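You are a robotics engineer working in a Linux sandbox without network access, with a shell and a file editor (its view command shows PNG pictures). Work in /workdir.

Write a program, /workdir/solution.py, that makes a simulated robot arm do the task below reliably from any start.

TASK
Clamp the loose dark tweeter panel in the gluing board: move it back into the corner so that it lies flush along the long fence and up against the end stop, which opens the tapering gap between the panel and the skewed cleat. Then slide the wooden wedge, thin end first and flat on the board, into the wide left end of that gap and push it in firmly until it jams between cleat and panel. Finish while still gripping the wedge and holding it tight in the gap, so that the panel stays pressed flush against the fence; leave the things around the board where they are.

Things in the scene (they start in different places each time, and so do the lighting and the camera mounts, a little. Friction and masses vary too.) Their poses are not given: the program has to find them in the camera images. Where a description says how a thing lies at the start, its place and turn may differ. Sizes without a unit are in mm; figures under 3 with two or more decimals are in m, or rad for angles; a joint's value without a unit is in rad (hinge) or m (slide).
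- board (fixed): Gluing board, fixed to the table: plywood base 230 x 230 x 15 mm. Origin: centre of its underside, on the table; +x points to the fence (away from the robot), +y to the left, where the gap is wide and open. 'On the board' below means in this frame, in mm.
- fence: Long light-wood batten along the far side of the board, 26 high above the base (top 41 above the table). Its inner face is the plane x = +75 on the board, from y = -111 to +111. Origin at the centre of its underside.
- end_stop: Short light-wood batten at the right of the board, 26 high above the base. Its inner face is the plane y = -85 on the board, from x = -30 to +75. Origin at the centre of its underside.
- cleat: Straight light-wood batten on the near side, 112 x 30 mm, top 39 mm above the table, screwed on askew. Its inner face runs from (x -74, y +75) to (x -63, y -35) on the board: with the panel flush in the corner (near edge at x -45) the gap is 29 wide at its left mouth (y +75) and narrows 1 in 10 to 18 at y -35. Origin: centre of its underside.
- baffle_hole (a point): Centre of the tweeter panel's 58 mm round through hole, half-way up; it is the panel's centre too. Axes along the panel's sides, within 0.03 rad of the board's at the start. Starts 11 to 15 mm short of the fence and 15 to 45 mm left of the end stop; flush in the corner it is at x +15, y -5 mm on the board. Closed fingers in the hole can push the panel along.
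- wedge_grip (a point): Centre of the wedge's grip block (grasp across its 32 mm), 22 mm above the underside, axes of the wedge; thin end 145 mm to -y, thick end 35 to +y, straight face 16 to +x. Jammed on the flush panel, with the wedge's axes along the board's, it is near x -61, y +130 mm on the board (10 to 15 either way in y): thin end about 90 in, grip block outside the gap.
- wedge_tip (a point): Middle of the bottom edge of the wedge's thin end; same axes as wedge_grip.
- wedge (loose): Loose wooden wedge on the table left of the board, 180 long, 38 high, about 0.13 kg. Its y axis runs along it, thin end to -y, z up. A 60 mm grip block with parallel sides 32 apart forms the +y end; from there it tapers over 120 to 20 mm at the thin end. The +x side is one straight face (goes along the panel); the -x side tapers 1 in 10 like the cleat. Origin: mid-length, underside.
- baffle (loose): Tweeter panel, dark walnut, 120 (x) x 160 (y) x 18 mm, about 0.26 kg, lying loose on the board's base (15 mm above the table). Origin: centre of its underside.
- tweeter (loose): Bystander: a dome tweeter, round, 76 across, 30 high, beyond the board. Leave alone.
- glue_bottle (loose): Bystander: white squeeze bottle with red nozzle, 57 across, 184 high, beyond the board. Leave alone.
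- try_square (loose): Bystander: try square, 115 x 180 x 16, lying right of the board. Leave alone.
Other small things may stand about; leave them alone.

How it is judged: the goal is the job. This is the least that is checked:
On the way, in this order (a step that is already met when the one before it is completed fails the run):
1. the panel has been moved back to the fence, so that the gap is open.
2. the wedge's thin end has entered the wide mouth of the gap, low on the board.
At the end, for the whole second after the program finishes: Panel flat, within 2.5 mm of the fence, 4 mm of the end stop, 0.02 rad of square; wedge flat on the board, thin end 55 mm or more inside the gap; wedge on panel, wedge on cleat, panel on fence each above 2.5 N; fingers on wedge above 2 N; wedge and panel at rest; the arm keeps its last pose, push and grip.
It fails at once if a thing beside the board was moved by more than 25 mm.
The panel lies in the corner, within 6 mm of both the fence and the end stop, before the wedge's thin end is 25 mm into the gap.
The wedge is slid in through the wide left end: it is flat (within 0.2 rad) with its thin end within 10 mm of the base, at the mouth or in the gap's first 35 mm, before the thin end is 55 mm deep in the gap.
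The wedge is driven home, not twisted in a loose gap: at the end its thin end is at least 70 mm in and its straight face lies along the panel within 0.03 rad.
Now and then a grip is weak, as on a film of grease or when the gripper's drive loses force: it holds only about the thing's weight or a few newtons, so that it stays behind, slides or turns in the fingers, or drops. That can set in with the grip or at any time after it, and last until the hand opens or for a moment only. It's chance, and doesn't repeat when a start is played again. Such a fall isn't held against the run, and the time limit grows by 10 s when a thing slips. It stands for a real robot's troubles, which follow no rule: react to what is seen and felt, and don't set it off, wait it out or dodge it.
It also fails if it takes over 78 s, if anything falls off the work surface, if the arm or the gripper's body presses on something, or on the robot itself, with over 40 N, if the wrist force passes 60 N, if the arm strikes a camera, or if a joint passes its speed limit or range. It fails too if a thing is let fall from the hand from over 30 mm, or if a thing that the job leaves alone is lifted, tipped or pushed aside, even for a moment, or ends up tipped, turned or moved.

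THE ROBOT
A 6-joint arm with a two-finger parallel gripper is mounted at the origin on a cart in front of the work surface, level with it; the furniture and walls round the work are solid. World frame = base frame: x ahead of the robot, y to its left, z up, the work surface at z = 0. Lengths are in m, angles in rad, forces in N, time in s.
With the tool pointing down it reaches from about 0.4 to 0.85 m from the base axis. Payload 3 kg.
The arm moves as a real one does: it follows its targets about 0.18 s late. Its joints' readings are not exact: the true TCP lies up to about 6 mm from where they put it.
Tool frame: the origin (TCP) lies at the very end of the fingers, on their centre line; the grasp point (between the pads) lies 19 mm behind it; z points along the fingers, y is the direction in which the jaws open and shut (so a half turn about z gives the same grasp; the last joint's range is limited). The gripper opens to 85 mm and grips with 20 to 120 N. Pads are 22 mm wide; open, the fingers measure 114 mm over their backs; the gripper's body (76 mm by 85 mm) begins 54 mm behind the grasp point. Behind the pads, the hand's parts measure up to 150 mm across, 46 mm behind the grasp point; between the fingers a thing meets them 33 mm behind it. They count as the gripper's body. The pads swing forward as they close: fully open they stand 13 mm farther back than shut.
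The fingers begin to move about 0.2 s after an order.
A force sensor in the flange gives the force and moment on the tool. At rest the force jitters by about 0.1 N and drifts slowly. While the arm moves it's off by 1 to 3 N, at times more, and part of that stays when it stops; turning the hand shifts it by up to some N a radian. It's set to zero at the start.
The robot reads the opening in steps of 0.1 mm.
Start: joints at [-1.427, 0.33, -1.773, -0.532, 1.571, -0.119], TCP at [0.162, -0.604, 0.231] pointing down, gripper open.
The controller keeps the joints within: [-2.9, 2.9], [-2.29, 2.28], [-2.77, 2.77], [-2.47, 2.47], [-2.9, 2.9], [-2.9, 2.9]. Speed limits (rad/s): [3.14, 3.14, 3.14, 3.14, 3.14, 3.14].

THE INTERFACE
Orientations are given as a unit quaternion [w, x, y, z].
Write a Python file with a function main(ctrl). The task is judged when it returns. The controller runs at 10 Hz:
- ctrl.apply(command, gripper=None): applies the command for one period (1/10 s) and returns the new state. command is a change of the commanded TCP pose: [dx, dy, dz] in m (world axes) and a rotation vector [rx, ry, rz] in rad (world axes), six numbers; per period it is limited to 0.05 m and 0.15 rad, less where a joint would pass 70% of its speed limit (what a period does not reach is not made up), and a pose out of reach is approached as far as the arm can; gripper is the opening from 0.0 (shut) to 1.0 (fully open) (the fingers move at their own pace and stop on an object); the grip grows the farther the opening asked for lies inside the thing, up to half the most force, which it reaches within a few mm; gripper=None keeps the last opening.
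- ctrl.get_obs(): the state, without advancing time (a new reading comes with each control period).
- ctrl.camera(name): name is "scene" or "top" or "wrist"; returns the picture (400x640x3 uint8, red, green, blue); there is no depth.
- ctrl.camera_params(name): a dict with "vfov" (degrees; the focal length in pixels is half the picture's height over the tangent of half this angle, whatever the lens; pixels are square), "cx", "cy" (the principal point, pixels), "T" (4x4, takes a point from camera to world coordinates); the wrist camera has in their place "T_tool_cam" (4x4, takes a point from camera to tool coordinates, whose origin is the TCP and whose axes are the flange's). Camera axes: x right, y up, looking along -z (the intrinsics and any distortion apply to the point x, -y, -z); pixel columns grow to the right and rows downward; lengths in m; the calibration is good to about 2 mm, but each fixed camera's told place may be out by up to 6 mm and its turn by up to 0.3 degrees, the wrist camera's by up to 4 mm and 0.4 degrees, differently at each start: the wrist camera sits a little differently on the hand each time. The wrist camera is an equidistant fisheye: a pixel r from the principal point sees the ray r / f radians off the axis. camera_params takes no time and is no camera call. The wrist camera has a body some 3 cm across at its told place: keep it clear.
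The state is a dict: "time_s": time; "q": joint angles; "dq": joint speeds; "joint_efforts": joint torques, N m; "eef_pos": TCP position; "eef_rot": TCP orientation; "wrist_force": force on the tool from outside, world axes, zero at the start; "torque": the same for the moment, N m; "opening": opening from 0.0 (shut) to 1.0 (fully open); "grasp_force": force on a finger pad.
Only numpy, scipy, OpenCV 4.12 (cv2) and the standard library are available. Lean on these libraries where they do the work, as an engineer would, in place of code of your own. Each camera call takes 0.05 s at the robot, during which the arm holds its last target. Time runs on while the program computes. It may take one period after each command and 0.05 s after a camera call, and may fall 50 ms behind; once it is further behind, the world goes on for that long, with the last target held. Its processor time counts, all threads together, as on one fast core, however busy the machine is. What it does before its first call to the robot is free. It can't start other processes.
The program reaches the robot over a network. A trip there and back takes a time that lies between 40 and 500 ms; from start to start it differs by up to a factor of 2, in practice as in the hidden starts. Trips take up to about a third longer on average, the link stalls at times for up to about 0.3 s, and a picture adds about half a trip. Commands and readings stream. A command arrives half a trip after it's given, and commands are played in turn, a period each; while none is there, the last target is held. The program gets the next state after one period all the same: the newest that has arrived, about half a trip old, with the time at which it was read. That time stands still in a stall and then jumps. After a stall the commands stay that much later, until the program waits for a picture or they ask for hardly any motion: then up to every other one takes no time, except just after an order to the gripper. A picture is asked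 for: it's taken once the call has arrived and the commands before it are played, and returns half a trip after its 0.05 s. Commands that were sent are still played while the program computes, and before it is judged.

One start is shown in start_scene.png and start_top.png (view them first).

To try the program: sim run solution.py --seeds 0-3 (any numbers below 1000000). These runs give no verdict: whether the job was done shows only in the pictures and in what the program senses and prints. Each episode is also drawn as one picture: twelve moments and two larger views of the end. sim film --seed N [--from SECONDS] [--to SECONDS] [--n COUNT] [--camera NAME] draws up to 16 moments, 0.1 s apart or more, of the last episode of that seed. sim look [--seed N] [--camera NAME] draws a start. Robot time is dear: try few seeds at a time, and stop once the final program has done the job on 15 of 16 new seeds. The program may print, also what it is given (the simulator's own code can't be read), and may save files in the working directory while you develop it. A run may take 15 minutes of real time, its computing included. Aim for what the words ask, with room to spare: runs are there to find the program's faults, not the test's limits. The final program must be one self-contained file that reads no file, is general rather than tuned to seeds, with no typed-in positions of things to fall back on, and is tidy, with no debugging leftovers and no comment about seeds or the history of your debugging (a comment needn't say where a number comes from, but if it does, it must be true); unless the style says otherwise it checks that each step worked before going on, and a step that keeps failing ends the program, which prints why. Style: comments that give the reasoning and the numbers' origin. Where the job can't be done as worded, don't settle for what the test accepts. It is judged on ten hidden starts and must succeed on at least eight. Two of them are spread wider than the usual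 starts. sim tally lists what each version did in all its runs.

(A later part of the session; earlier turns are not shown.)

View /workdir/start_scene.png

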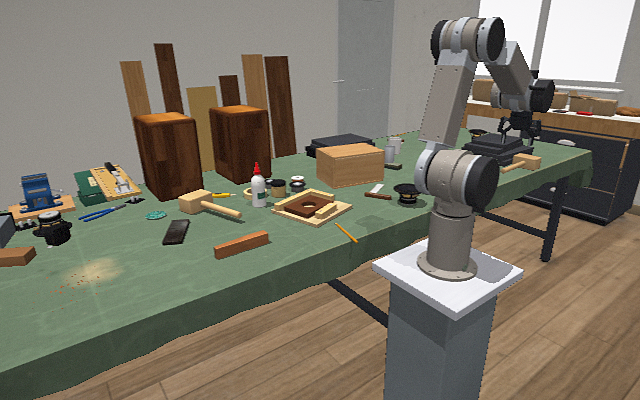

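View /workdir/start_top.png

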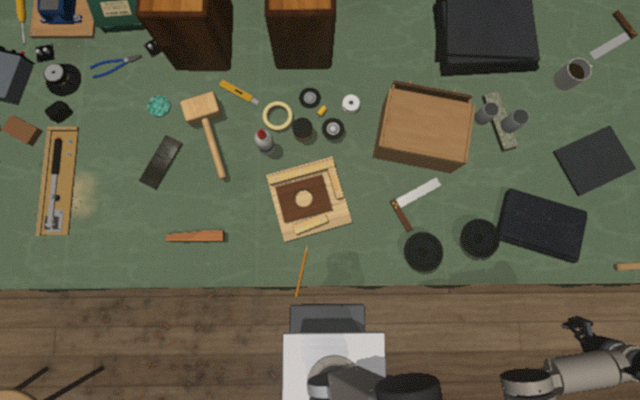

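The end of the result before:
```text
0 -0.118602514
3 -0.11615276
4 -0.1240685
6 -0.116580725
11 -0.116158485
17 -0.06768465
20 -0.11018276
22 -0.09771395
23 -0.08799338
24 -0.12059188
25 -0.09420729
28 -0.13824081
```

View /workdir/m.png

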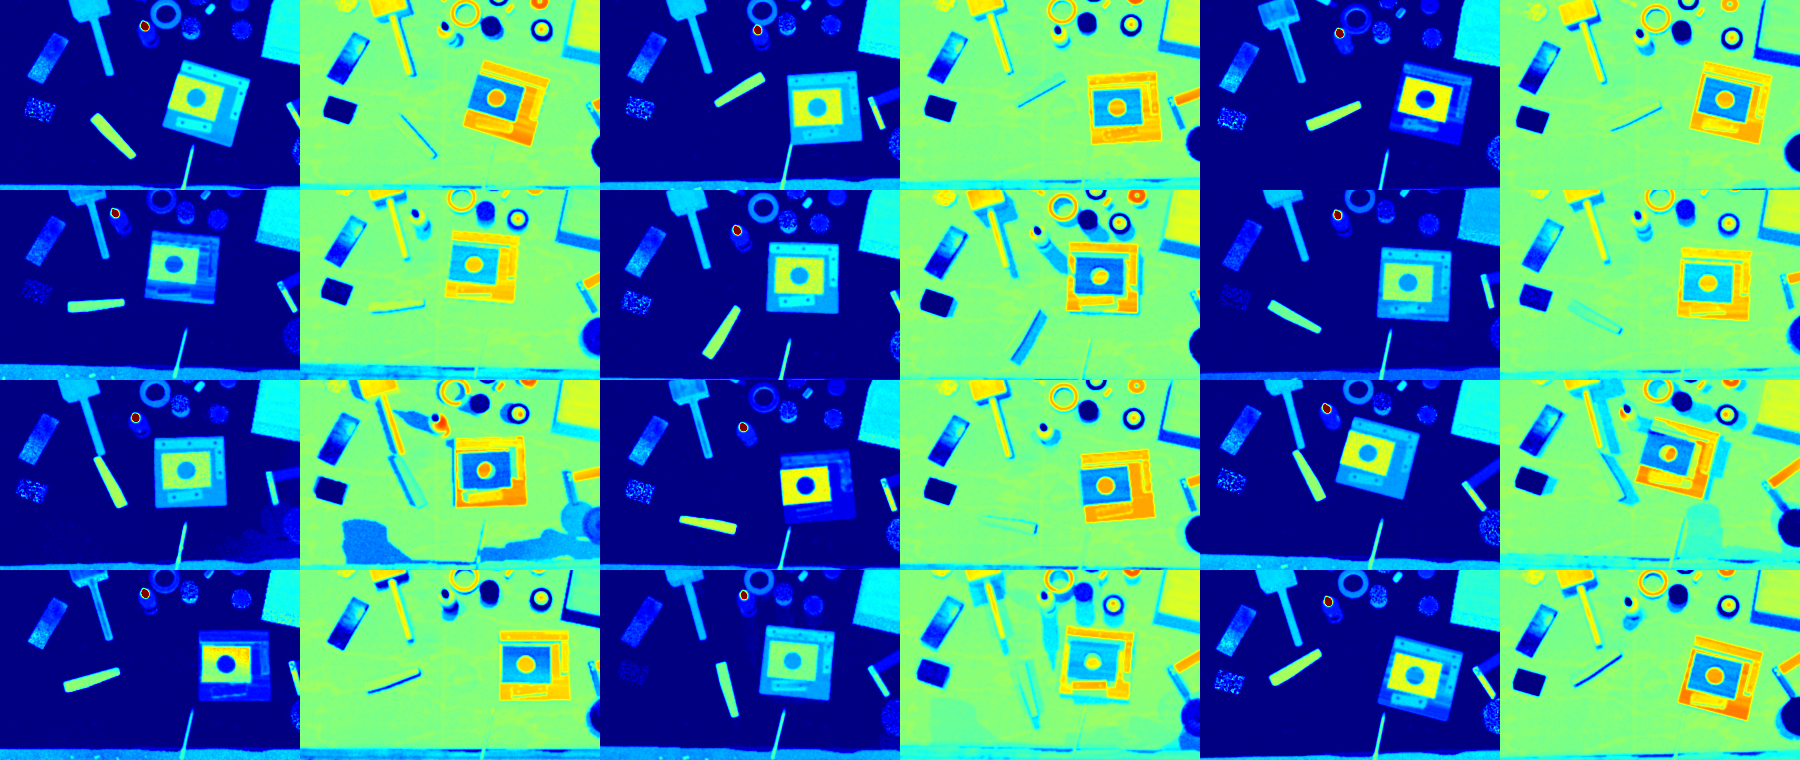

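```bash
cd /workdir; cat > lib.py <<'E'
import numpy as np, cv2
from scipy.spatial.transform import Rotation as Rot
from scipy.optimize import least_squares
def wrap(a): return (a+np.pi)%(2*np.pi)-np.pi
def rz(a): return Rot.from_euler('z',a).as_matrix()
def down(yaw): return rz(yaw)@np.diag([1.,-1,-1])
def frame(p,R):
    T=np.eye(4);T[:3,:3]=R;T[:3,3]=p;return T
def place(T,P): return np.asarray(P)@T[:3,:3].T+T[:3,3]
def tool_pose(s): return frame(s['eef_pos'],Rot.from_quat(np.roll(s['eef_rot'],-1)).as_matrix())
class View:
    def __init__(s,img,par,T,fish):
        s.img=img;s.T=T;s.fish=fish;s.c=np.array([par['cx'],par['cy']]);s.f=200/np.tan(np.radians(par['vfov'])/2)
        L=np.log(cv2.GaussianBlur(img.astype(np.float32),(0,0),0.7)+6);s.red=L[...,0]-L[...,1];s.L=L
    def project(s,P):
        p=(np.asarray(P)-s.T[:3,3])@s.T[:3,:3]*[1,-1,-1]
        if not s.fish: return s.c+s.f*p[...,:2]/p[...,2:]
        r=np.linalg.norm(p[...,:2],axis=-1,keepdims=True)+1e-12
        return s.c+s.f*np.arctan2(r,p[...,2:])*p[...,:2]/r
    def rays(s,uv):
        d=(np.asarray(uv,float)-s.c)/s.f
        if s.fish:
            a=np.linalg.norm(d,axis=-1,keepdims=True)+1e-12;v=np.concatenate([d/a*np.sin(a),np.cos(a)],-1)
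        else: v=np.concatenate([d,np.ones_like(d[...,:1])],-1)
        return v*[1,-1,-1]@s.T[:3,:3].T
    def on_plane(s,uv,z):
        v=s.rays(uv);return s.T[:3,3]+v*(z-s.T[2,3])/v[...,2:]
OUT=np.array([[16,35],[-16,35],[-16,-25],[-4,-145],[16,-145]])*1e-3
WV=np.array([[x,y,z] for z in(-.022,.016) for x,y in OUT])
def blobs(v):
    red=v.red-np.median(v.red[60:280])
    m=(red>0.38).astype(np.uint8)
    cs,h=cv2.findContours(m,cv2.RETR_CCOMP,cv2.CHAIN_APPROX_NONE)
    out=[]
    for c,hh in zip(cs,h[0]):
        if hh[3]>=0 or len(c)<30: continue
        P=v.on_plane(c[:,0],.03)[:,:2].astype(np.float32)
        ctr,(a,b),ang=cv2.minAreaRect(P*1000);ang=np.radians(ang)
        if a<b:a,b,ang=b,a,ang+np.pi/2
        out.append((np.array(ctr)/1000,a,b,ang,hh[2]>=0,P))
    return out
def coarse(v):
    B=[b for b in blobs(v) if .3<b[0][0]<.85 and -.3<b[0][1]<.7]
    p=min([b for b in B if b[4]],key=lambda b:abs(b[1]-160)+abs(b[2]-120))
    w=min([b for b in B if b[0][1]>p[0][1]],key=lambda b:abs(b[1]-180)+2*abs(b[2]-33))
    pyaw=wrap(2*(p[3]-np.pi/2))/2
    ax=np.array([np.cos(w[3]),np.sin(w[3])]);M=cv2.moments(w[5]*1000);off=(np.array([M['m10'],M['m01']])/M['m00']/1000-w[0])@ax
    if off<0: ax=-ax
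    return p[0],pyaw,w[0]+.055*ax,np.arctan2(ax[1],ax[0])-np.pi/2,(p[1:3],w[1:3],off)
class Arm:
    def __init__(s,ctrl):
        s.ctrl=ctrl;s.s=ctrl.get_obs();T=tool_pose(s.s);s.p=T[:3,3].copy();s.R=T[:3,:3].copy();s.yaw=np.arctan2(s.R[1,0],s.R[0,0]);s.log=[]
    def step(s,p=None,yaw=None,g=None):
        p=s.p if p is None else np.array(p,float); yaw=s.yaw if yaw is None else yaw
        R=down(yaw)
        s.s=s.ctrl.apply(np.r_[p-s.p,Rot.from_matrix(R@s.R.T).as_rotvec()],gripper=g)
        s.p,s.R,s.yaw=p,R,yaw; s.log.append((p.copy(),yaw,s.s))
    def move(s,p,yaw=None,v=.3,g=None,arc=False):
        p=np.array(p,float);yaw=s.yaw if yaw is None else yaw;p0,y0=s.p.copy(),s.yaw
        d=np.linalg.norm(p-p0)
        n=int(np.ceil(max(1.57*d/v/.1,1.57*abs(yaw-y0)/.13,np.sqrt(5*d/1.0)/.1,2)))
        cyl=lambda p:np.array([np.hypot(p[0],p[1]),np.arctan2(p[1],p[0]),p[2]])
        for k in range(1,n+1):
            u=.5-.5*np.cos(np.pi*k/n)
            if arc:
                c=cyl(p0)+u*(cyl(p)-cyl(p0));q=[c[0]*np.cos(c[1]),c[0]*np.sin(c[1]),c[2]]
            else:q=p0+u*(p-p0)
            s.step(q,y0+u*(yaw-y0),g)
    def hold(s,n,g=None):
        for _ in range(n):s.step(g=g)
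    def settle(s):
        for _ in range(15):
            s.step()
            if np.linalg.norm(s.s['eef_pos']-s.p)<.002 and np.abs(s.s['dq']).max()<.01:break
    def look(s):
        img=s.ctrl.camera('wrist');s.s=s.ctrl.get_obs();par=s.ctrl.camera_params('wrist')
        return img,par,tool_pose(s.s)
E
cat > t2.py <<'E'
from lib import *
import pickle
im,par=pickle.load(open('d/top0.pkl','rb'))
np.set_printoptions(precision=3,suppress=True)
for s in range(30):
    v=View(cv2.imread(f'd/look{s}.png')[...,::-1],par,par['T'],False)
    a=coarse(v);print(s,a[0],round(a[1],2),a[2],round(np.degrees(wrap(a[3]))),np.round(a[4][0]),np.round(a[4][1]),round(a[4][2]*1000,1))
E
python3 t2.py
cat > body1.py <<'E'
import pickle
def main(ctrl):
    np.set_printoptions(precision=4,suppress=True)
    par=ctrl.camera_params('top');img=ctrl.camera('top');v=View(img,par,par['T'],False)
    pc,py,wg,wy,_=coarse(v);print(pc,py,wg,wy)
    A=Arm(ctrl);pics={'top':(img,par,None)}
    def snap(n): A.settle();pics[n]=A.look();print(n,A.s['time_s'],A.s['eef_pos']-A.p,A.s['wrist_force'],A.s['q'],A.s['opening'],A.s['grasp_force'])
    Rb=rz(py);yaw=py+np.pi/2
    try:
        A.move(np.r_[pc,.23]+Rb@[-.03,-.02,0],yaw,v=.45,arc=True,g=0);snap('hi')
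        A.move(np.r_[pc,.12]+Rb@[0,-.02,0]);snap('mid')
        A.move(np.r_[pc,.06]);snap('lo')
        A.move(np.r_[pc,.023],v=.08);snap('in')
        for ax in([1,0,0],[0,-1,0]):
            F0=A.s['wrist_force'];d=Rb@ax
            for k in range(60):
                A.step(A.p+d*(.0015 if ax[0] or k>20 else .002))
                f=-(A.s['wrist_force']-F0)@d
                print(k,round(A.s['time_s'],2),Rb.T@(A.p-np.r_[pc,0]),Rb.T@(A.s['eef_pos']-np.r_[pc,0]),Rb.T@(A.s['wrist_force']-F0))
                if f>5:break
            for k in range(8):
                A.step();print(' h',round(A.s['time_s'],2),Rb.T@(A.p-np.r_[pc,0]),Rb.T@(A.s['eef_pos']-np.r_[pc,0]),Rb.T@(A.s['wrist_force']-F0))
            A.move(A.p-d*.016);A.hold(3)
        A.move(A.p+[0,0,.1]);snap('after')
        wyaw=wrap(wy+np.pi/2-.5)+.5
        A.move(np.r_[wg,.15]+rz(wy)@[0,-.06,0],wyaw,g=1);snap('whi')
        A.move(np.r_[wg,.07]);snap('wlo')
        A.move(np.r_[wg,.012],v=.1);snap('wopen')
        for k in range(14):
            A.step(g=0);print(round(A.s['time_s'],2),A.s['opening'],A.s['grasp_force'],A.s['wrist_force'])
        snap('wshut');print(A.s['torque'])
        A.move(A.p+[0,0,.06],v=.1);snap('wup');print(A.s['torque'])
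        A.move(np.r_[pc,.072]+Rb@[-.06,.18,0],yaw);snap('wboard');print(A.s['torque'])
    finally:
        pickle.dump((pics,A.log),open(f'd/p1_{int(pc[0]*1e4)}.pkl','wb'))
E
cat lib.py body1.py > probe1.py
```

```text
0 [0.577 0.075] -0.28 [0.489 0.375] -44 [158. 118.] [182.  33.] 7.9
1 [0.602 0.169] 0.28 [0.507 0.446] -18 [157. 119.] [184.  32.] 7.8
2 [0.571 0.047] -0.23 [0.482 0.404] 12 [157. 117.] [180.  33.] 7.2
3 [0.545 0.006] 0.05 [0.63  0.212] -150 [157. 121.] [176.  33.] -6.8
4 [ 0.57  -0.019] -0.24 [0.496 0.324] 22 [156. 118.] [180.  34.] 6.3
5 [0.566 0.006] -0.12 [0.594 0.386] -18 [153. 114.] [177.  30.] 7.8
6 [0.655 0.148] -0.1 [0.513 0.45 ] 4 [154. 119.] [176.  31.] 7.5
7 [0.62  0.092] 0.03 [0.465 0.385] 0 [161. 122.] [182.  29.] 7.5
8 [0.594 0.188] 0.2 [0.371 0.284] 120 [156. 115.] [178.  34.] -7.4
9 [0.578 0.088] 0.17 [0.384 0.282] 60 [152. 118.] [177.  34.] 6.9
10 [ 0.546 -0.061] -0.17 [0.477 0.313] 175 [155. 116.] [178.  31.] -8.1
11 [0.597 0.066] 0.0 [0.387 0.334] 58 [160. 158.] [179.  35.] 7.4
12 [0.602 0.1  ] -0.24 [0.459 0.43 ] 138 [152. 115.] [179.  31.] -8.6
13 [0.618 0.142] -0.14 [0.486 0.486] 29 [159. 122.] [180.  33.] 5.8
14 [0.605 0.149] 0.25 [0.408 0.482] 55 [157. 120.] [180.  37.] 6.3
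15 [0.569 0.084] -0.27 [0.555 0.446] -105 [157. 116.] [178.  34.] -6.9
16 [0.612 0.015] -0.27 [0.519 0.279] 140 [155. 117.] [178.  32.] -8.2
17 [0.594 0.037] -0.05 [0.504 0.446] -29 [158. 121.] [182.  30.] 8.1
18 [0.581 0.031] -0.23 [0.467 0.386] 84 [157. 120.] [174.  36.] 5.7
19 [0.576 0.102] -0.24 [0.47 0.34] 128 [153. 115.] [177.  31.] -6.9
20 [0.6   0.106] 0.02 [0.515 0.327] 118 [156. 119.] [182.  34.] -8.0
21 [0.573 0.028] -0.29 [0.414 0.481] 59 [153. 113.] [176.  34.] 6.5
22 [0.551 0.045] 0.1 [0.417 0.3  ] 168 [153. 112.] [180.  31.] -7.2
23 [0.658 0.168] -0.27 [0.537 0.331] 118 [157. 119.] [182.  31.] -8.5
24 [ 0.589 -0.022] -0.02 [0.52  0.461] 16 [157. 119.] [179.  35.] 7.3
25 [0.599 0.086] -0.08 [0.557 0.31 ] -74 [157. 120.] [177.  32.] 6.2
26 [ 0.513 -0.03 ] 0.12 [0.613 0.208] -161 [157. 119.] [177.  32.] -7.2
27 [0.606 0.164] -0.14 [0.65  0.315] -101 [156. 119.] [179.  35.] -5.6
28 [0.551 0.014] -0.23 [0.547 0.444] 31 [158. 119.] [181.  37.] 5.8
29 [ 0.557 -0.036] -0.15 [0.583 0.276] -180 [156. 116.] [178.  33.] -7.4
```

```bash
cd /workdir; sim run probe1.py --seeds 0
```

```text
seed 0: stopped at 10.23 s: the force at the wrist passed 60 N (10.23 s)
  peaks (forces smoothed over 0.04 s; joint_speed as a share of its limit): {'wrist_N': 61.11, 'joint_speed': 0.22}
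  printed:
    [0.5765 0.0748] -0.2843068274358451 [0.4886 0.3748] -0.7646751748491601
    hi 3.8833 [ 0.     -0.0006  0.0005] [ -4.8485 -10.4322  -0.2927] [-0.0199  0.1336 -2.0336 -0.5968  1.5708 -1.306 ] 0.0 0.0
    mid 5.4083 [ 0.     -0.0001  0.0007] [-5.1901 -9.3045  0.1734] [-0.0333  0.4372 -2.0826 -0.9496  1.5721 -1.3199] 0.0 0.0
    lo 6.7333 [-0.0005 -0.0003  0.0002] [-5.0301 -9.9687  0.1584] [ 0.0001  0.6138 -2.0822 -1.1247  1.5721 -1.2865] 0.0 0.0
    in 8.0667 [ 0.0001 -0.0002  0.0007] [-4.8668 -9.6278  0.4194] [ 0.0002  0.7219 -2.0785 -1.2303  1.5721 -1.2862] 0.0 0.0
    0 8.17 [0.0015 0.     0.023 ] [ 0.0001 -0.0002  0.0236] [-0.0729 -0.039   0.0271]
    1 8.26 [0.003 0.    0.023] [ 0.0006 -0.      0.0237] [ 0.4901 -0.1866 -0.0666]
    2 8.36 [0.0045 0.     0.023 ] [0.0022 0.0004 0.0244] [-0.2159 -1.2123 -0.2076]
    3 8.46 [0.006 0.    0.023] [0.0039 0.001  0.025 ] [-0.6291 -0.2147 -0.2913]
    4 8.56 [0.0075 0.     0.023 ] [0.0049 0.0012 0.0248] [-0.24   -0.2391 -0.4543]
    5 8.67 [0.009 0.    0.023] [0.0058 0.0015 0.0242] [-0.4018 -0.7536 -0.8226]
    6 8.76 [0.0105 0.     0.023 ] [0.0068 0.0018 0.024 ] [ 0.0739  0.2181 -0.4064]
    7 8.86 [0.012 0.    0.023] [0.0079 0.0021 0.0239] [-0.6476 -0.3591 -0.9917]
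    8 8.96 [0.0135 0.     0.023 ] [0.0094 0.002  0.0238] [-0.4493 -0.7797 -0.4383]
    9 9.07 [0.015 0.    0.023] [0.0113 0.0011 0.0237] [-0.8335 -0.7662 -0.5398]
    10 9.17 [0.0165 0.     0.023 ] [0.0129 0.0006 0.0236] [-1.5821  0.2074 -0.2636]
    11 9.27 [0.018 0.    0.023] [0.0146 0.0002 0.0236] [-1.3545  0.2716  0.2208]
    12 9.37 [0.0195 0.     0.023 ] [0.0161 0.     0.0236] [-1.4843  0.2485 -0.1787]
    13 9.45 [0.021 0.    0.023] [ 0.0174 -0.0001  0.0236] [-1.8584  0.0721  0.0466]
    14 9.57 [0.0225 0.     0.023 ] [ 0.0192 -0.0002  0.0236] [-1.5381 -0.1842  0.0544]
    15 9.66 [0.024 0.    0.023] [ 0.0204 -0.0002  0.0236] [-1.5098 -0.6298  0.1337]
    16 9.77 [0.0255 0.     0.023 ] [ 0.0219 -0.0002  0.0236] [-2.1833 -0.1407  0.1299]
    17 9.87 [0.027 0.    0.023] [ 0.0232 -0.0002  0.0235] [-3.1392 -0.359   0.2847]
    18 9.97 [0.0285 0.     0.023 ] [ 0.0247 -0.0002  0.0235] [-5.8712 -0.7106  0.7646]
     h 10.07 [0.0285 0.     0.023 ] [ 0.0254 -0.0001  0.0231] [-26.0578  -5.6461  17.294 ]
     h 10.17 [0.0285 0.     0.023 ] [0.0258 0.     0.0229] [-45.3098 -11.022   33.1731]
seed 0 drawn, picture: /workdir/pics/film_2_0.png
1 run
```

```bash
cd /workdir; ls d | grep p1; python3 -c "
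import pickle,glob,cv2,numpy as np
p,l=pickle.load(open(glob.glob('d/p1_*')[0],'rb'))
im=[p[k][0][...,::-1] for k in ('hi','mid','lo','in')]
cv2.imwrite('m.png',cv2.resize(np.vstack([np.hstack(im[:2]),np.hstack(im[2:])]),None,fx=1.5,fy=1.5))"
```

View /workdir/m.png

View /workdir/pics/film_2_0.png

```text
p1_5765.pkl
```

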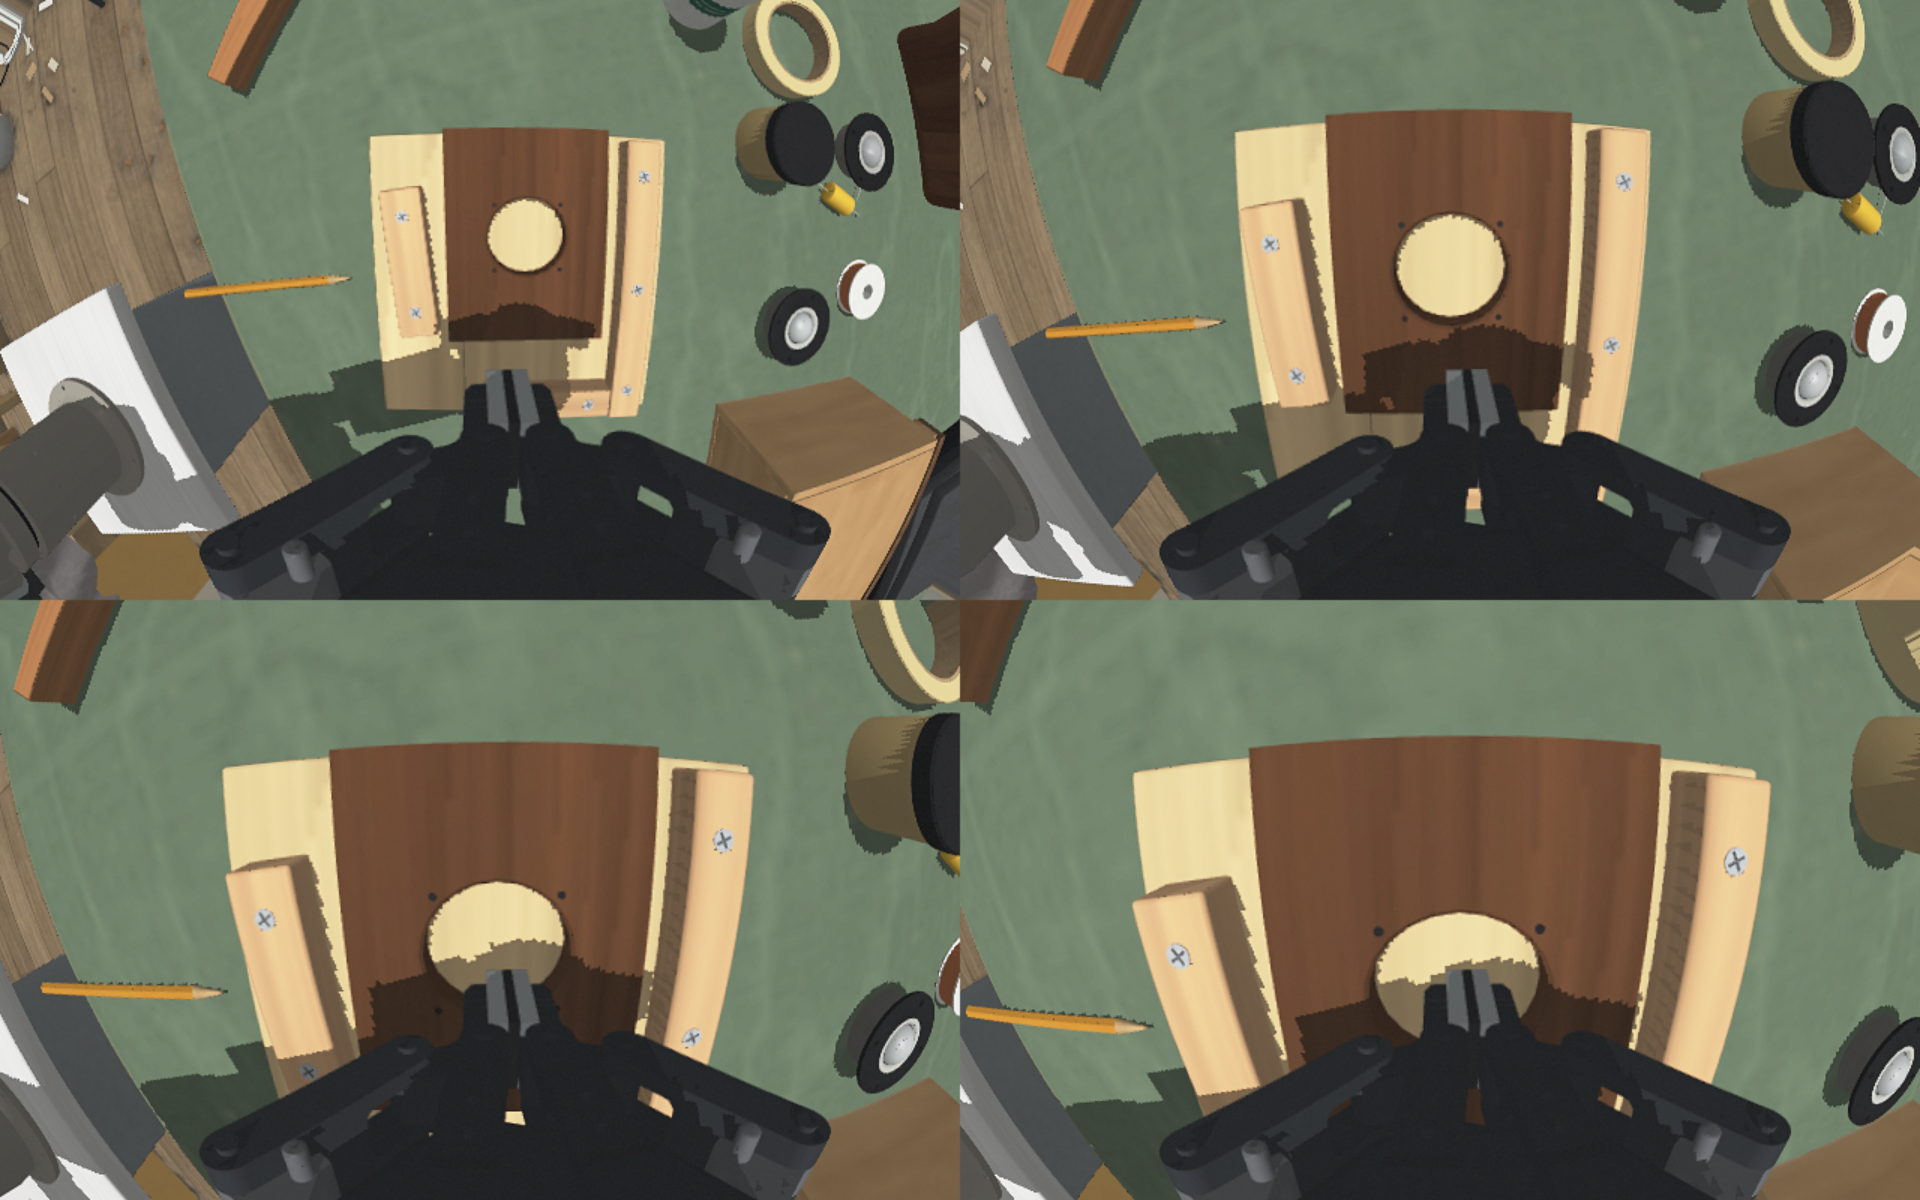

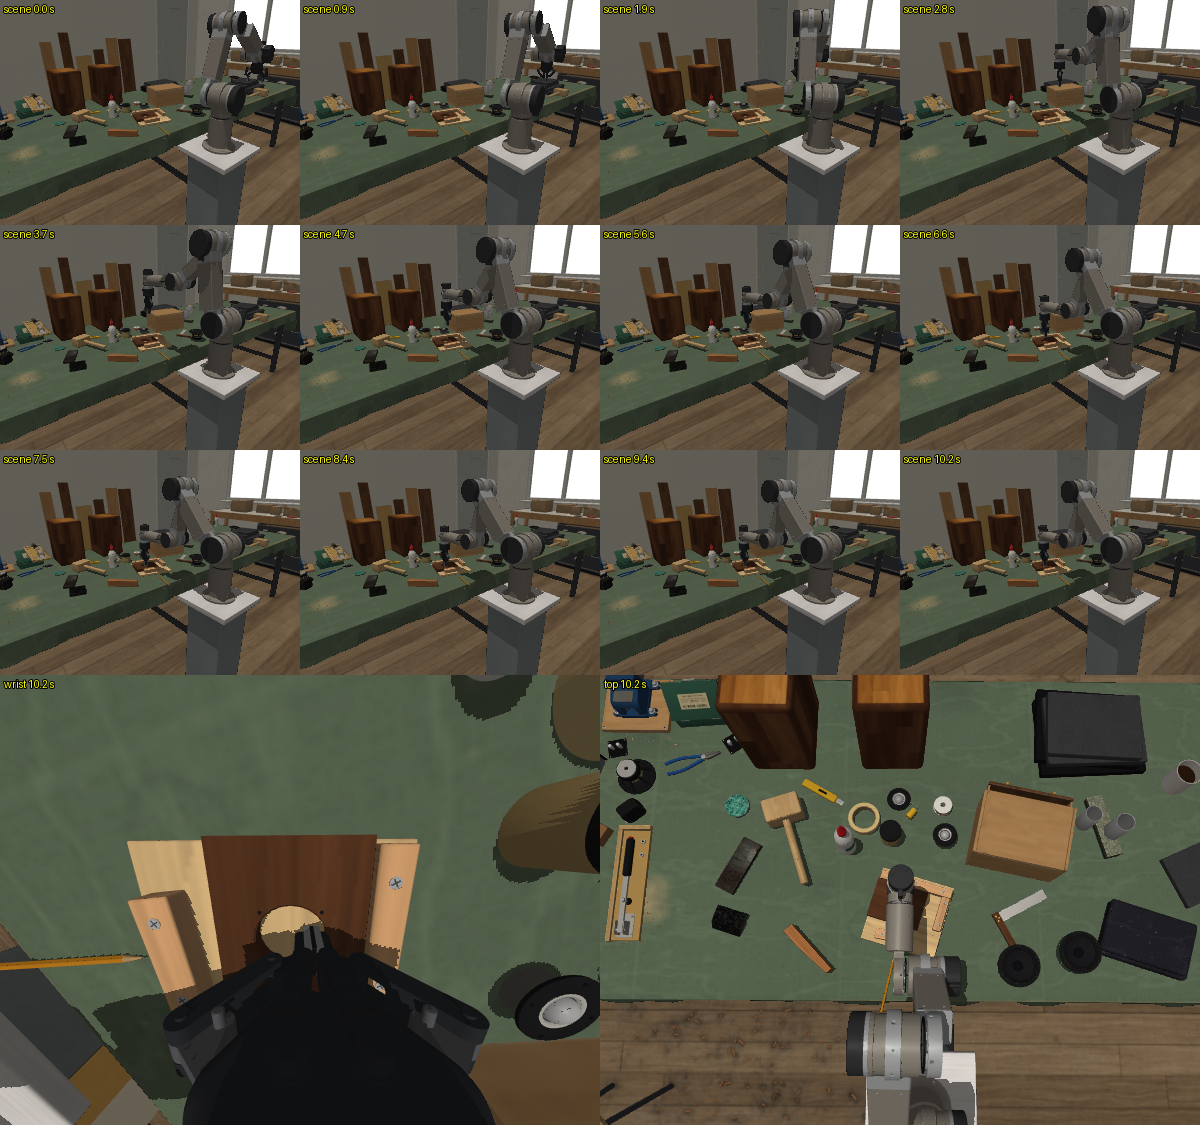

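```bash
cd /workdir; cat > t3.py <<'E'
from lib import *
import pickle,glob
np.set_printoptions(precision=3,suppress=True,linewidth=200)
p,l=pickle.load(open(glob.glob('d/p1_*')[0],'rb'))
for c,y,s in l[:80]:
    T=tool_pose(s)
    print(round(s['time_s'],2),(s['eef_pos']-c)*1000,s['wrist_force'],s['torque'],T[:3,:3].T@s['wrist_force'],T[:3,:3].T@s['torque'])
im=p['mid'][0]
for n,(u,v) in dict(table=(320,40),board=(210,110),panel=(300,110),psh=(290,250),cleat=(210,210),fence=(435,170),fside=(422,120),wedge=(80,20),wside=(98,35),bsh=(230,290),pad=(332,260),fing=(318,265)).items():
    c=im[v,u].astype(float);L=np.log(c+6);print(n,c,round(L[0]-L[1],2),round(L[0]-L[2],2))
cv2.imwrite('m.png',cv2.resize(p['in'][0][220:320,270:410,::-1],None,fx=8,fy=8,interpolation=cv2.INTER_NEAREST))
v=View(p['in'][0],p['in'][1],p['in'][1]['T_tool_cam'],True);print(v.project([[.011,0,0],[.011,.007,0],[.011,0,-.0375],[.011,.014,0]]))
E
python3 t3.py
```

View /workdir/m.png

```text
0.2 [-2.02  -0.747  0.007] [-0.272 -0.068 -0.287] [ 0.005  0.    -0.001] [-0.005  0.281  0.287] [ 0.001 -0.005  0.001]
0.27 [-8.048 -3.003 -0.004] [-0.022 -0.129 -0.047] [-0.004  0.009  0.002] [0.119 0.055 0.047] [-0.009  0.001 -0.002]
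0.41 [-16.657  -6.539   0.007] [-1.374 -0.398  0.445] [-0.02   0.039 -0.002] [ 0.021  1.43  -0.446] [-0.043  0.009  0.002]
0.51 [-24.398 -10.4     0.212] [-1.55   0.099 -0.089] [-0.035  0.059  0.002] [-0.532  1.459  0.089] [-0.067  0.017 -0.002]
0.6 [-32.659 -14.553   0.395] [-2.089 -0.484 -0.029] [-0.014  0.048 -0.007] [-0.183  2.136  0.029] [-0.05  -0.001  0.007]
0.71 [-38.562 -18.45    0.548] [-3.06  -0.821  0.462] [-0.007  0.065 -0.003] [-0.301  3.154 -0.462] [-0.063 -0.016  0.003]
0.8 [-46.337 -23.994   0.585] [-1.876  0.38  -0.867] [0.005 0.03  0.001] [-1.089  1.575  0.867] [-0.025 -0.016 -0.001]
0.91 [-54.059 -30.651   0.63 ] [-2.153 -1.028 -1.307] [-0.016  0.082 -0.001] [-0.035  2.385  1.308] [-0.081 -0.022  0.001]
1.01 [-62.47  -38.892   0.626] [-1.452  0.229 -0.719] [-0.02   0.098  0.004] [-0.92   1.146  0.718] [-0.095 -0.031 -0.004]
1.11 [-67.847 -46.968   0.654] [-2.359  0.299 -0.289] [-0.027  0.106  0.007] [-1.57   1.786  0.288] [-0.103 -0.038 -0.007]
1.2 [-73.118 -56.407   0.654] [-1.506  1.047 -0.769] [-0.024  0.107  0.006] [-1.759  0.523  0.768] [-0.099 -0.048 -0.006]
1.3 [-74.423 -64.626   0.661] [-5.57  -1.039 -0.57 ] [-0.03   0.124  0.016] [-3.125  4.726  0.568] [-0.11  -0.065 -0.016]
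1.41 [-71.588 -70.71    0.691] [-4.379  0.767 -1.176] [-0.037  0.133  0.019] [-3.866  2.196  1.173] [-0.113 -0.08  -0.019]
1.51 [-69.379 -77.994   0.698] [-2.992 -0.493 -0.938] [-0.053  0.148  0.025] [-2.233  2.052  0.937] [-0.125 -0.095 -0.025]
1.6 [-67.873 -86.926   0.713] [-4.726  0.135  0.7  ] [-0.06   0.159  0.029] [-4.266  2.036 -0.703] [-0.126 -0.114 -0.029]
1.71 [-60.595 -90.158   0.724] [-3.986 -1.275 -0.484] [-0.077  0.175  0.03 ] [-3.323  2.543  0.483] [-0.131 -0.139 -0.03 ]
1.8 [-56.412 -97.33    0.743] [-7.113 -1.413 -0.672] [-0.106  0.188  0.036] [-6.603  3.001  0.668] [-0.147 -0.159 -0.036]
1.91 [-47.488 -97.617   0.756] [-5.036 -3.973  0.37 ] [-0.109  0.198  0.05 ] [-4.637  4.432 -0.371] [-0.127 -0.187 -0.05 ]
2.01 [-40.042 -99.193   0.75 ] [-5.058 -4.812  0.183] [-0.131  0.214  0.055] [-5.208  4.649 -0.184] [-0.124 -0.218 -0.055]
2.1 [ -33.73  -102.285    0.772] [-6.954 -4.213  1.634] [-0.152  0.212  0.06 ] [-7.496  3.149 -1.637] [-0.119 -0.233 -0.06 ]
2.2 [ -25.976 -100.778    0.773] [-8.849 -5.851  0.283] [-0.153  0.219  0.07 ] [-10.095   3.262  -0.286] [-0.089 -0.252 -0.07 ]
2.31 [-17.772 -94.689   0.763] [-7.098 -3.902  2.107] [-0.187  0.207  0.075] [-8.059  0.802 -2.11 ] [-0.091 -0.264 -0.075]
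2.4 [-11.937 -93.285   0.782] [-6.588 -6.572 -1.458] [-0.204  0.217  0.084] [-8.962  2.505  1.455] [-0.072 -0.289 -0.085]
2.5 [ -6.133 -87.561   0.782] [-7.586 -6.998 -0.698] [-0.231  0.21   0.085] [-10.246   1.241   0.694] [-0.064 -0.306 -0.086]
2.6 [ -1.344 -80.752   0.779] [-7.25  -8.965 -0.277] [-0.249  0.206  0.092] [-11.383   1.83    0.274] [-0.048 -0.32  -0.092]
2.7 [  2.332 -73.032   0.782] [-6.44  -6.471 -1.537] [-0.262  0.202  0.097] [-9.121 -0.396  1.534] [-0.027 -0.33  -0.097]
2.8 [  4.88  -64.591   0.774] [-4.667 -8.342 -2.008] [-0.278  0.199  0.101] [-9.468  1.315  2.006] [-0.009 -0.342 -0.101]
2.91 [  6.205 -53.617   0.774] [-5.088 -9.699 -0.51 ] [-0.292  0.184  0.107] [-10.921   0.831   0.508] [ 0.002 -0.345 -0.107]
3.01 [  6.578 -44.474   0.759] [ -7.635 -11.167   0.363] [-0.296  0.194  0.11 ] [-13.441  -1.52   -0.367] [ 0.033 -0.352 -0.11 ]
3.1 [  6.307 -36.484   0.76 ] [-4.379 -7.825  0.586] [-0.299  0.175  0.109] [-8.938 -0.715 -0.588] [ 0.034 -0.345 -0.11 ]
3.2 [  5.123 -26.599   0.733] [ -5.807 -10.284  -0.234] [-0.303  0.174  0.115] [-11.703  -1.591   0.23 ] [ 0.049 -0.346 -0.116]
3.31 [  3.242 -15.848   0.664] [ -4.214 -10.738  -0.491] [-0.319  0.169  0.109] [-11.527  -0.431   0.489] [ 0.054 -0.357 -0.109]
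3.4 [ 1.774 -8.515  0.628] [ -5.64  -10.279   0.411] [-0.303  0.178  0.113] [-11.513  -2.215  -0.414] [ 0.076 -0.342 -0.113]
3.51 [ 0.726 -3.61   0.592] [-4.656 -9.557 -0.698] [-0.316  0.167  0.113] [-10.498  -1.675   0.696] [ 0.068 -0.351 -0.113]
3.6 [ 0.333 -1.785  0.588] [-5.382 -9.952 -0.717] [-0.332  0.164  0.11 ] [-11.073  -2.325   0.715] [ 0.062 -0.365 -0.11 ]
3.7 [ 0.147 -1.007  0.564] [ -4.982 -10.268  -0.257] [-0.341  0.156  0.114] [-11.257  -1.882   0.256] [ 0.053 -0.371 -0.114]
3.98 [-1.033  0.045  4.753] [ -4.994 -10.242  -0.164] [-0.34   0.159  0.111] [-11.232  -1.919   0.149] [ 0.057 -0.37  -0.111]
4.08 [-3.623  0.948 17.099] [ -5.005 -10.549  -0.377] [-0.336  0.169  0.11 ] [-11.53   -1.847   0.344] [ 0.068 -0.37  -0.111]
4.17 [-6.527  2.295 32.211] [ -5.289 -10.612   1.288] [-0.328  0.185  0.11 ] [-11.663  -2.099  -1.344] [ 0.086 -0.365 -0.112]
4.28 [-9.329  3.837 42.099] [ -4.836 -10.051   1.632] [-0.323  0.187  0.107] [-10.995  -1.835  -1.678] [ 0.09  -0.362 -0.109]
4.38 [-10.574   5.366  47.591] [-6.277 -8.511  0.739] [-0.32   0.183  0.104] [-9.912 -3.674 -0.792] [ 0.088 -0.357 -0.106]
4.48 [-9.883  6.616 45.229] [-5.217 -9.007 -0.61 ] [-0.322  0.181  0.108] [-10.094  -2.552   0.567] [ 0.086 -0.359 -0.11 ]
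4.58 [-8.639  7.434 40.163] [-4.912 -8.95  -0.612] [-0.283  0.168  0.107] [-9.951 -2.294  0.572] [ 0.085 -0.317 -0.109]
4.68 [-5.207  6.612 26.41 ] [ -5.505 -11.843   0.615] [-0.337  0.163  0.104] [-12.892  -2.075  -0.661] [ 0.066 -0.368 -0.106]
4.78 [-2.56   5.802 15.296] [ -5.601 -10.634   0.015] [-0.324  0.162  0.11 ] [-11.756  -2.5    -0.058] [ 0.069 -0.355 -0.111]
4.88 [-0.879  4.209  7.37 ] [ -4.693 -10.218   0.286] [-0.317  0.168  0.112] [-11.112  -1.717  -0.318] [ 0.075 -0.35  -0.113]
4.97 [-0.308  2.675  3.987] [ -5.007 -10.095  -0.234] [-0.325  0.174  0.106] [-11.085  -2.028   0.207] [ 0.078 -0.36  -0.107]
5.08 [-0.052  1.402  2.219] [ -4.886 -10.062  -0.265] [-0.328  0.167  0.109] [-11.024  -1.898   0.243] [ 0.07  -0.361 -0.11 ]
5.18 [0.027 0.58  1.341] [ -5.121 -10.007   0.024] [-0.323  0.18   0.103] [-11.039  -2.123  -0.043] [ 0.082 -0.36  -0.103]
5.28 [0.039 0.179 0.967] [-5.194 -9.909  0.291] [-0.326  0.173  0.11 ] [-10.966  -2.214  -0.308] [ 0.075 -0.362 -0.11 ]
5.52 [-0.349 -1.444  4.613] [-5.35  -9.833  0.608] [-0.322  0.167  0.106] [-10.938  -2.378  -0.624] [ 0.071 -0.356 -0.106]
5.62 [-1.028 -4.98  14.536] [-5.562 -9.309  1.005] [-0.325  0.185  0.104] [-10.494  -2.727  -1.022] [ 0.087 -0.364 -0.104]
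5.72 [-1.46  -9.798 25.074] [ -4.549 -10.616   1.432] [-0.322  0.157  0.107] [-11.464  -1.388  -1.453] [ 0.061 -0.353 -0.107]
5.82 [ -2.024 -13.51   30.369] [ -4.873 -10.714   1.09 ] [-0.34   0.182  0.104] [-11.653  -1.644  -1.108] [ 0.079 -0.378 -0.104]
5.92 [ -1.812 -13.367  28.748] [ -4.21  -10.543   1.228] [-0.344  0.158  0.111] [-11.302  -1.052  -1.244] [ 0.055 -0.374 -0.111]
6.02 [ -1.473 -10.626  19.523] [-5.069 -9.396  0.555] [-0.319  0.168  0.11 ] [-10.447  -2.201  -0.564] [ 0.071 -0.353 -0.11 ]
6.11 [-1.49  -7.518  9.622] [-4.803 -9.694  0.188] [-0.325  0.163  0.111] [-10.658  -1.859  -0.189] [ 0.064 -0.358 -0.11 ]
6.21 [-1.783 -4.524  3.262] [ -5.451 -10.388   0.157] [-0.327  0.158  0.109] [-11.506  -2.289  -0.151] [ 0.059 -0.358 -0.107]
6.3 [-1.966 -2.677  0.721] [ -5.47  -10.375   0.15 ] [-0.326  0.165  0.115] [-11.496  -2.323  -0.142] [ 0.066 -0.36  -0.114]
6.42 [-2.093 -1.307 -0.461] [-5.243 -9.866 -0.051] [-0.333  0.16   0.112] [-10.942  -2.259   0.059] [ 0.06  -0.365 -0.111]
6.52 [-1.92  -0.716 -0.655] [ -5.627 -10.453  -0.144] [-0.333  0.172  0.108] [-11.612  -2.467   0.15 ] [ 0.072 -0.369 -0.106]
6.62 [-0.94  -0.425 -0.034] [-5.16  -9.66   0.127] [-0.332  0.17   0.115] [-10.719  -2.245  -0.133] [ 0.07  -0.367 -0.114]
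6.83 [-0.27  -0.213  1.767] [-5.482 -9.727  0.07 ] [-0.324  0.168  0.114] [-10.874  -2.535  -0.082] [ 0.071 -0.359 -0.114]
6.93 [-0.12  -0.201  5.454] [-5.23  -9.693  0.434] [-0.324  0.171  0.112] [-10.77   -2.303  -0.448] [ 0.073 -0.359 -0.112]
7.03 [ 0.009 -0.184  9.869] [ -4.763 -10.582   0.257] [-0.338  0.168  0.11 ] [-11.492  -1.605  -0.272] [ 0.067 -0.371 -0.11 ]
7.13 [ 0.121 -0.195 13.65 ] [-5.558 -9.496  1.172] [-0.315  0.172  0.108] [-10.672  -2.671  -1.187] [ 0.077 -0.351 -0.108]
7.24 [ 0.202 -0.185 15.193] [-4.537 -9.308 -0.272] [-0.325  0.147  0.104] [-10.207  -1.745   0.257] [ 0.05  -0.353 -0.104]
7.34 [ 0.084 -0.181 14.778] [ -3.986 -10.339   0.515] [-0.33   0.166  0.106] [-11.041  -0.926  -0.529] [ 0.067 -0.363 -0.106]
7.44 [-0.24  -0.192 12.083] [-5.447 -8.962 -0.151] [-0.328  0.16   0.11 ] [-10.13   -2.715   0.141] [ 0.061 -0.36  -0.109]
7.54 [-0.062 -0.192  7.953] [-4.54  -8.897  0.137] [-0.322  0.159  0.105] [-9.813 -1.863 -0.148] [ 0.063 -0.354 -0.104]
7.64 [ 0.094 -0.188  4.096] [-4.975 -9.769 -0.039] [-0.326  0.158  0.109] [-10.773  -2.036   0.025] [ 0.06  -0.357 -0.109]
7.74 [ 0.063 -0.185  1.959] [-5.017 -9.413  0.209] [-0.319  0.162  0.101] [-10.442  -2.176  -0.223] [ 0.066 -0.351 -0.101]
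7.84 [ 0.092 -0.189  1.124] [-4.681 -9.64   0.411] [-0.322  0.165  0.11 ] [-10.566  -1.789  -0.425] [ 0.068 -0.356 -0.11 ]
7.93 [ 0.103 -0.196  0.833] [-4.595 -9.417  0.302] [-0.322  0.156  0.106] [-10.327  -1.77   -0.317] [ 0.06  -0.353 -0.106]
8.17 [-1.366  0.231  0.612] [-4.948 -9.645  0.447] [-0.319  0.151  0.103] [-10.645  -2.044  -0.461] [ 0.055 -0.348 -0.103]
8.26 [-2.292  0.658  0.747] [-4.449 -9.944  0.353] [-0.324  0.169  0.109] [-10.792  -1.481  -0.371] [ 0.072 -0.358 -0.109]
8.36 [-2.123  1.067  1.372] [ -5.414 -10.731   0.212] [-0.329  0.173  0.114] [-11.818  -2.186  -0.246] [ 0.074 -0.364 -0.115]
8.46 [-1.726  1.504  2.025] [-5.531 -9.657  0.128] [-0.328  0.178  0.11 ] [-10.821  -2.599  -0.177] [ 0.079 -0.364 -0.112]
8.56 [-2.112  1.91   1.759] [-5.164 -9.79  -0.035] [-0.322  0.182  0.108] [-10.846  -2.211  -0.006] [ 0.084 -0.36  -0.109]
8.67 [-2.634  2.343  1.244] [ -5.464 -10.238  -0.403] [-0.327  0.18   0.11 ] [-11.361  -2.374   0.371] [ 0.081 -0.364 -0.111]
table [115. 134. 109.] -0.15 0.05
board [237. 217. 165.] 0.09 0.35
panel [106.  72.  52.] 0.36 0.66
psh [56. 41. 33.] 0.28 0.46
cleat [230. 191. 141.] 0.18 0.47
fence [237. 205. 151.] 0.14 0.44
fside [106.  86.  66.] 0.2 0.44
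wedge [121.  87.  59.] 0.31 0.67
wside [82. 59. 40.] 0.3 0.65
bsh [131. 115.  87.] 0.12 0.39
pad [89. 93. 92.] -0.04 -0.03
fing [32. 34. 35.] -0.05 -0.08
[[332.77  238.906]
 [346.808 238.819]
 [336.968 277.379]
 [360.729 238.681]]
```

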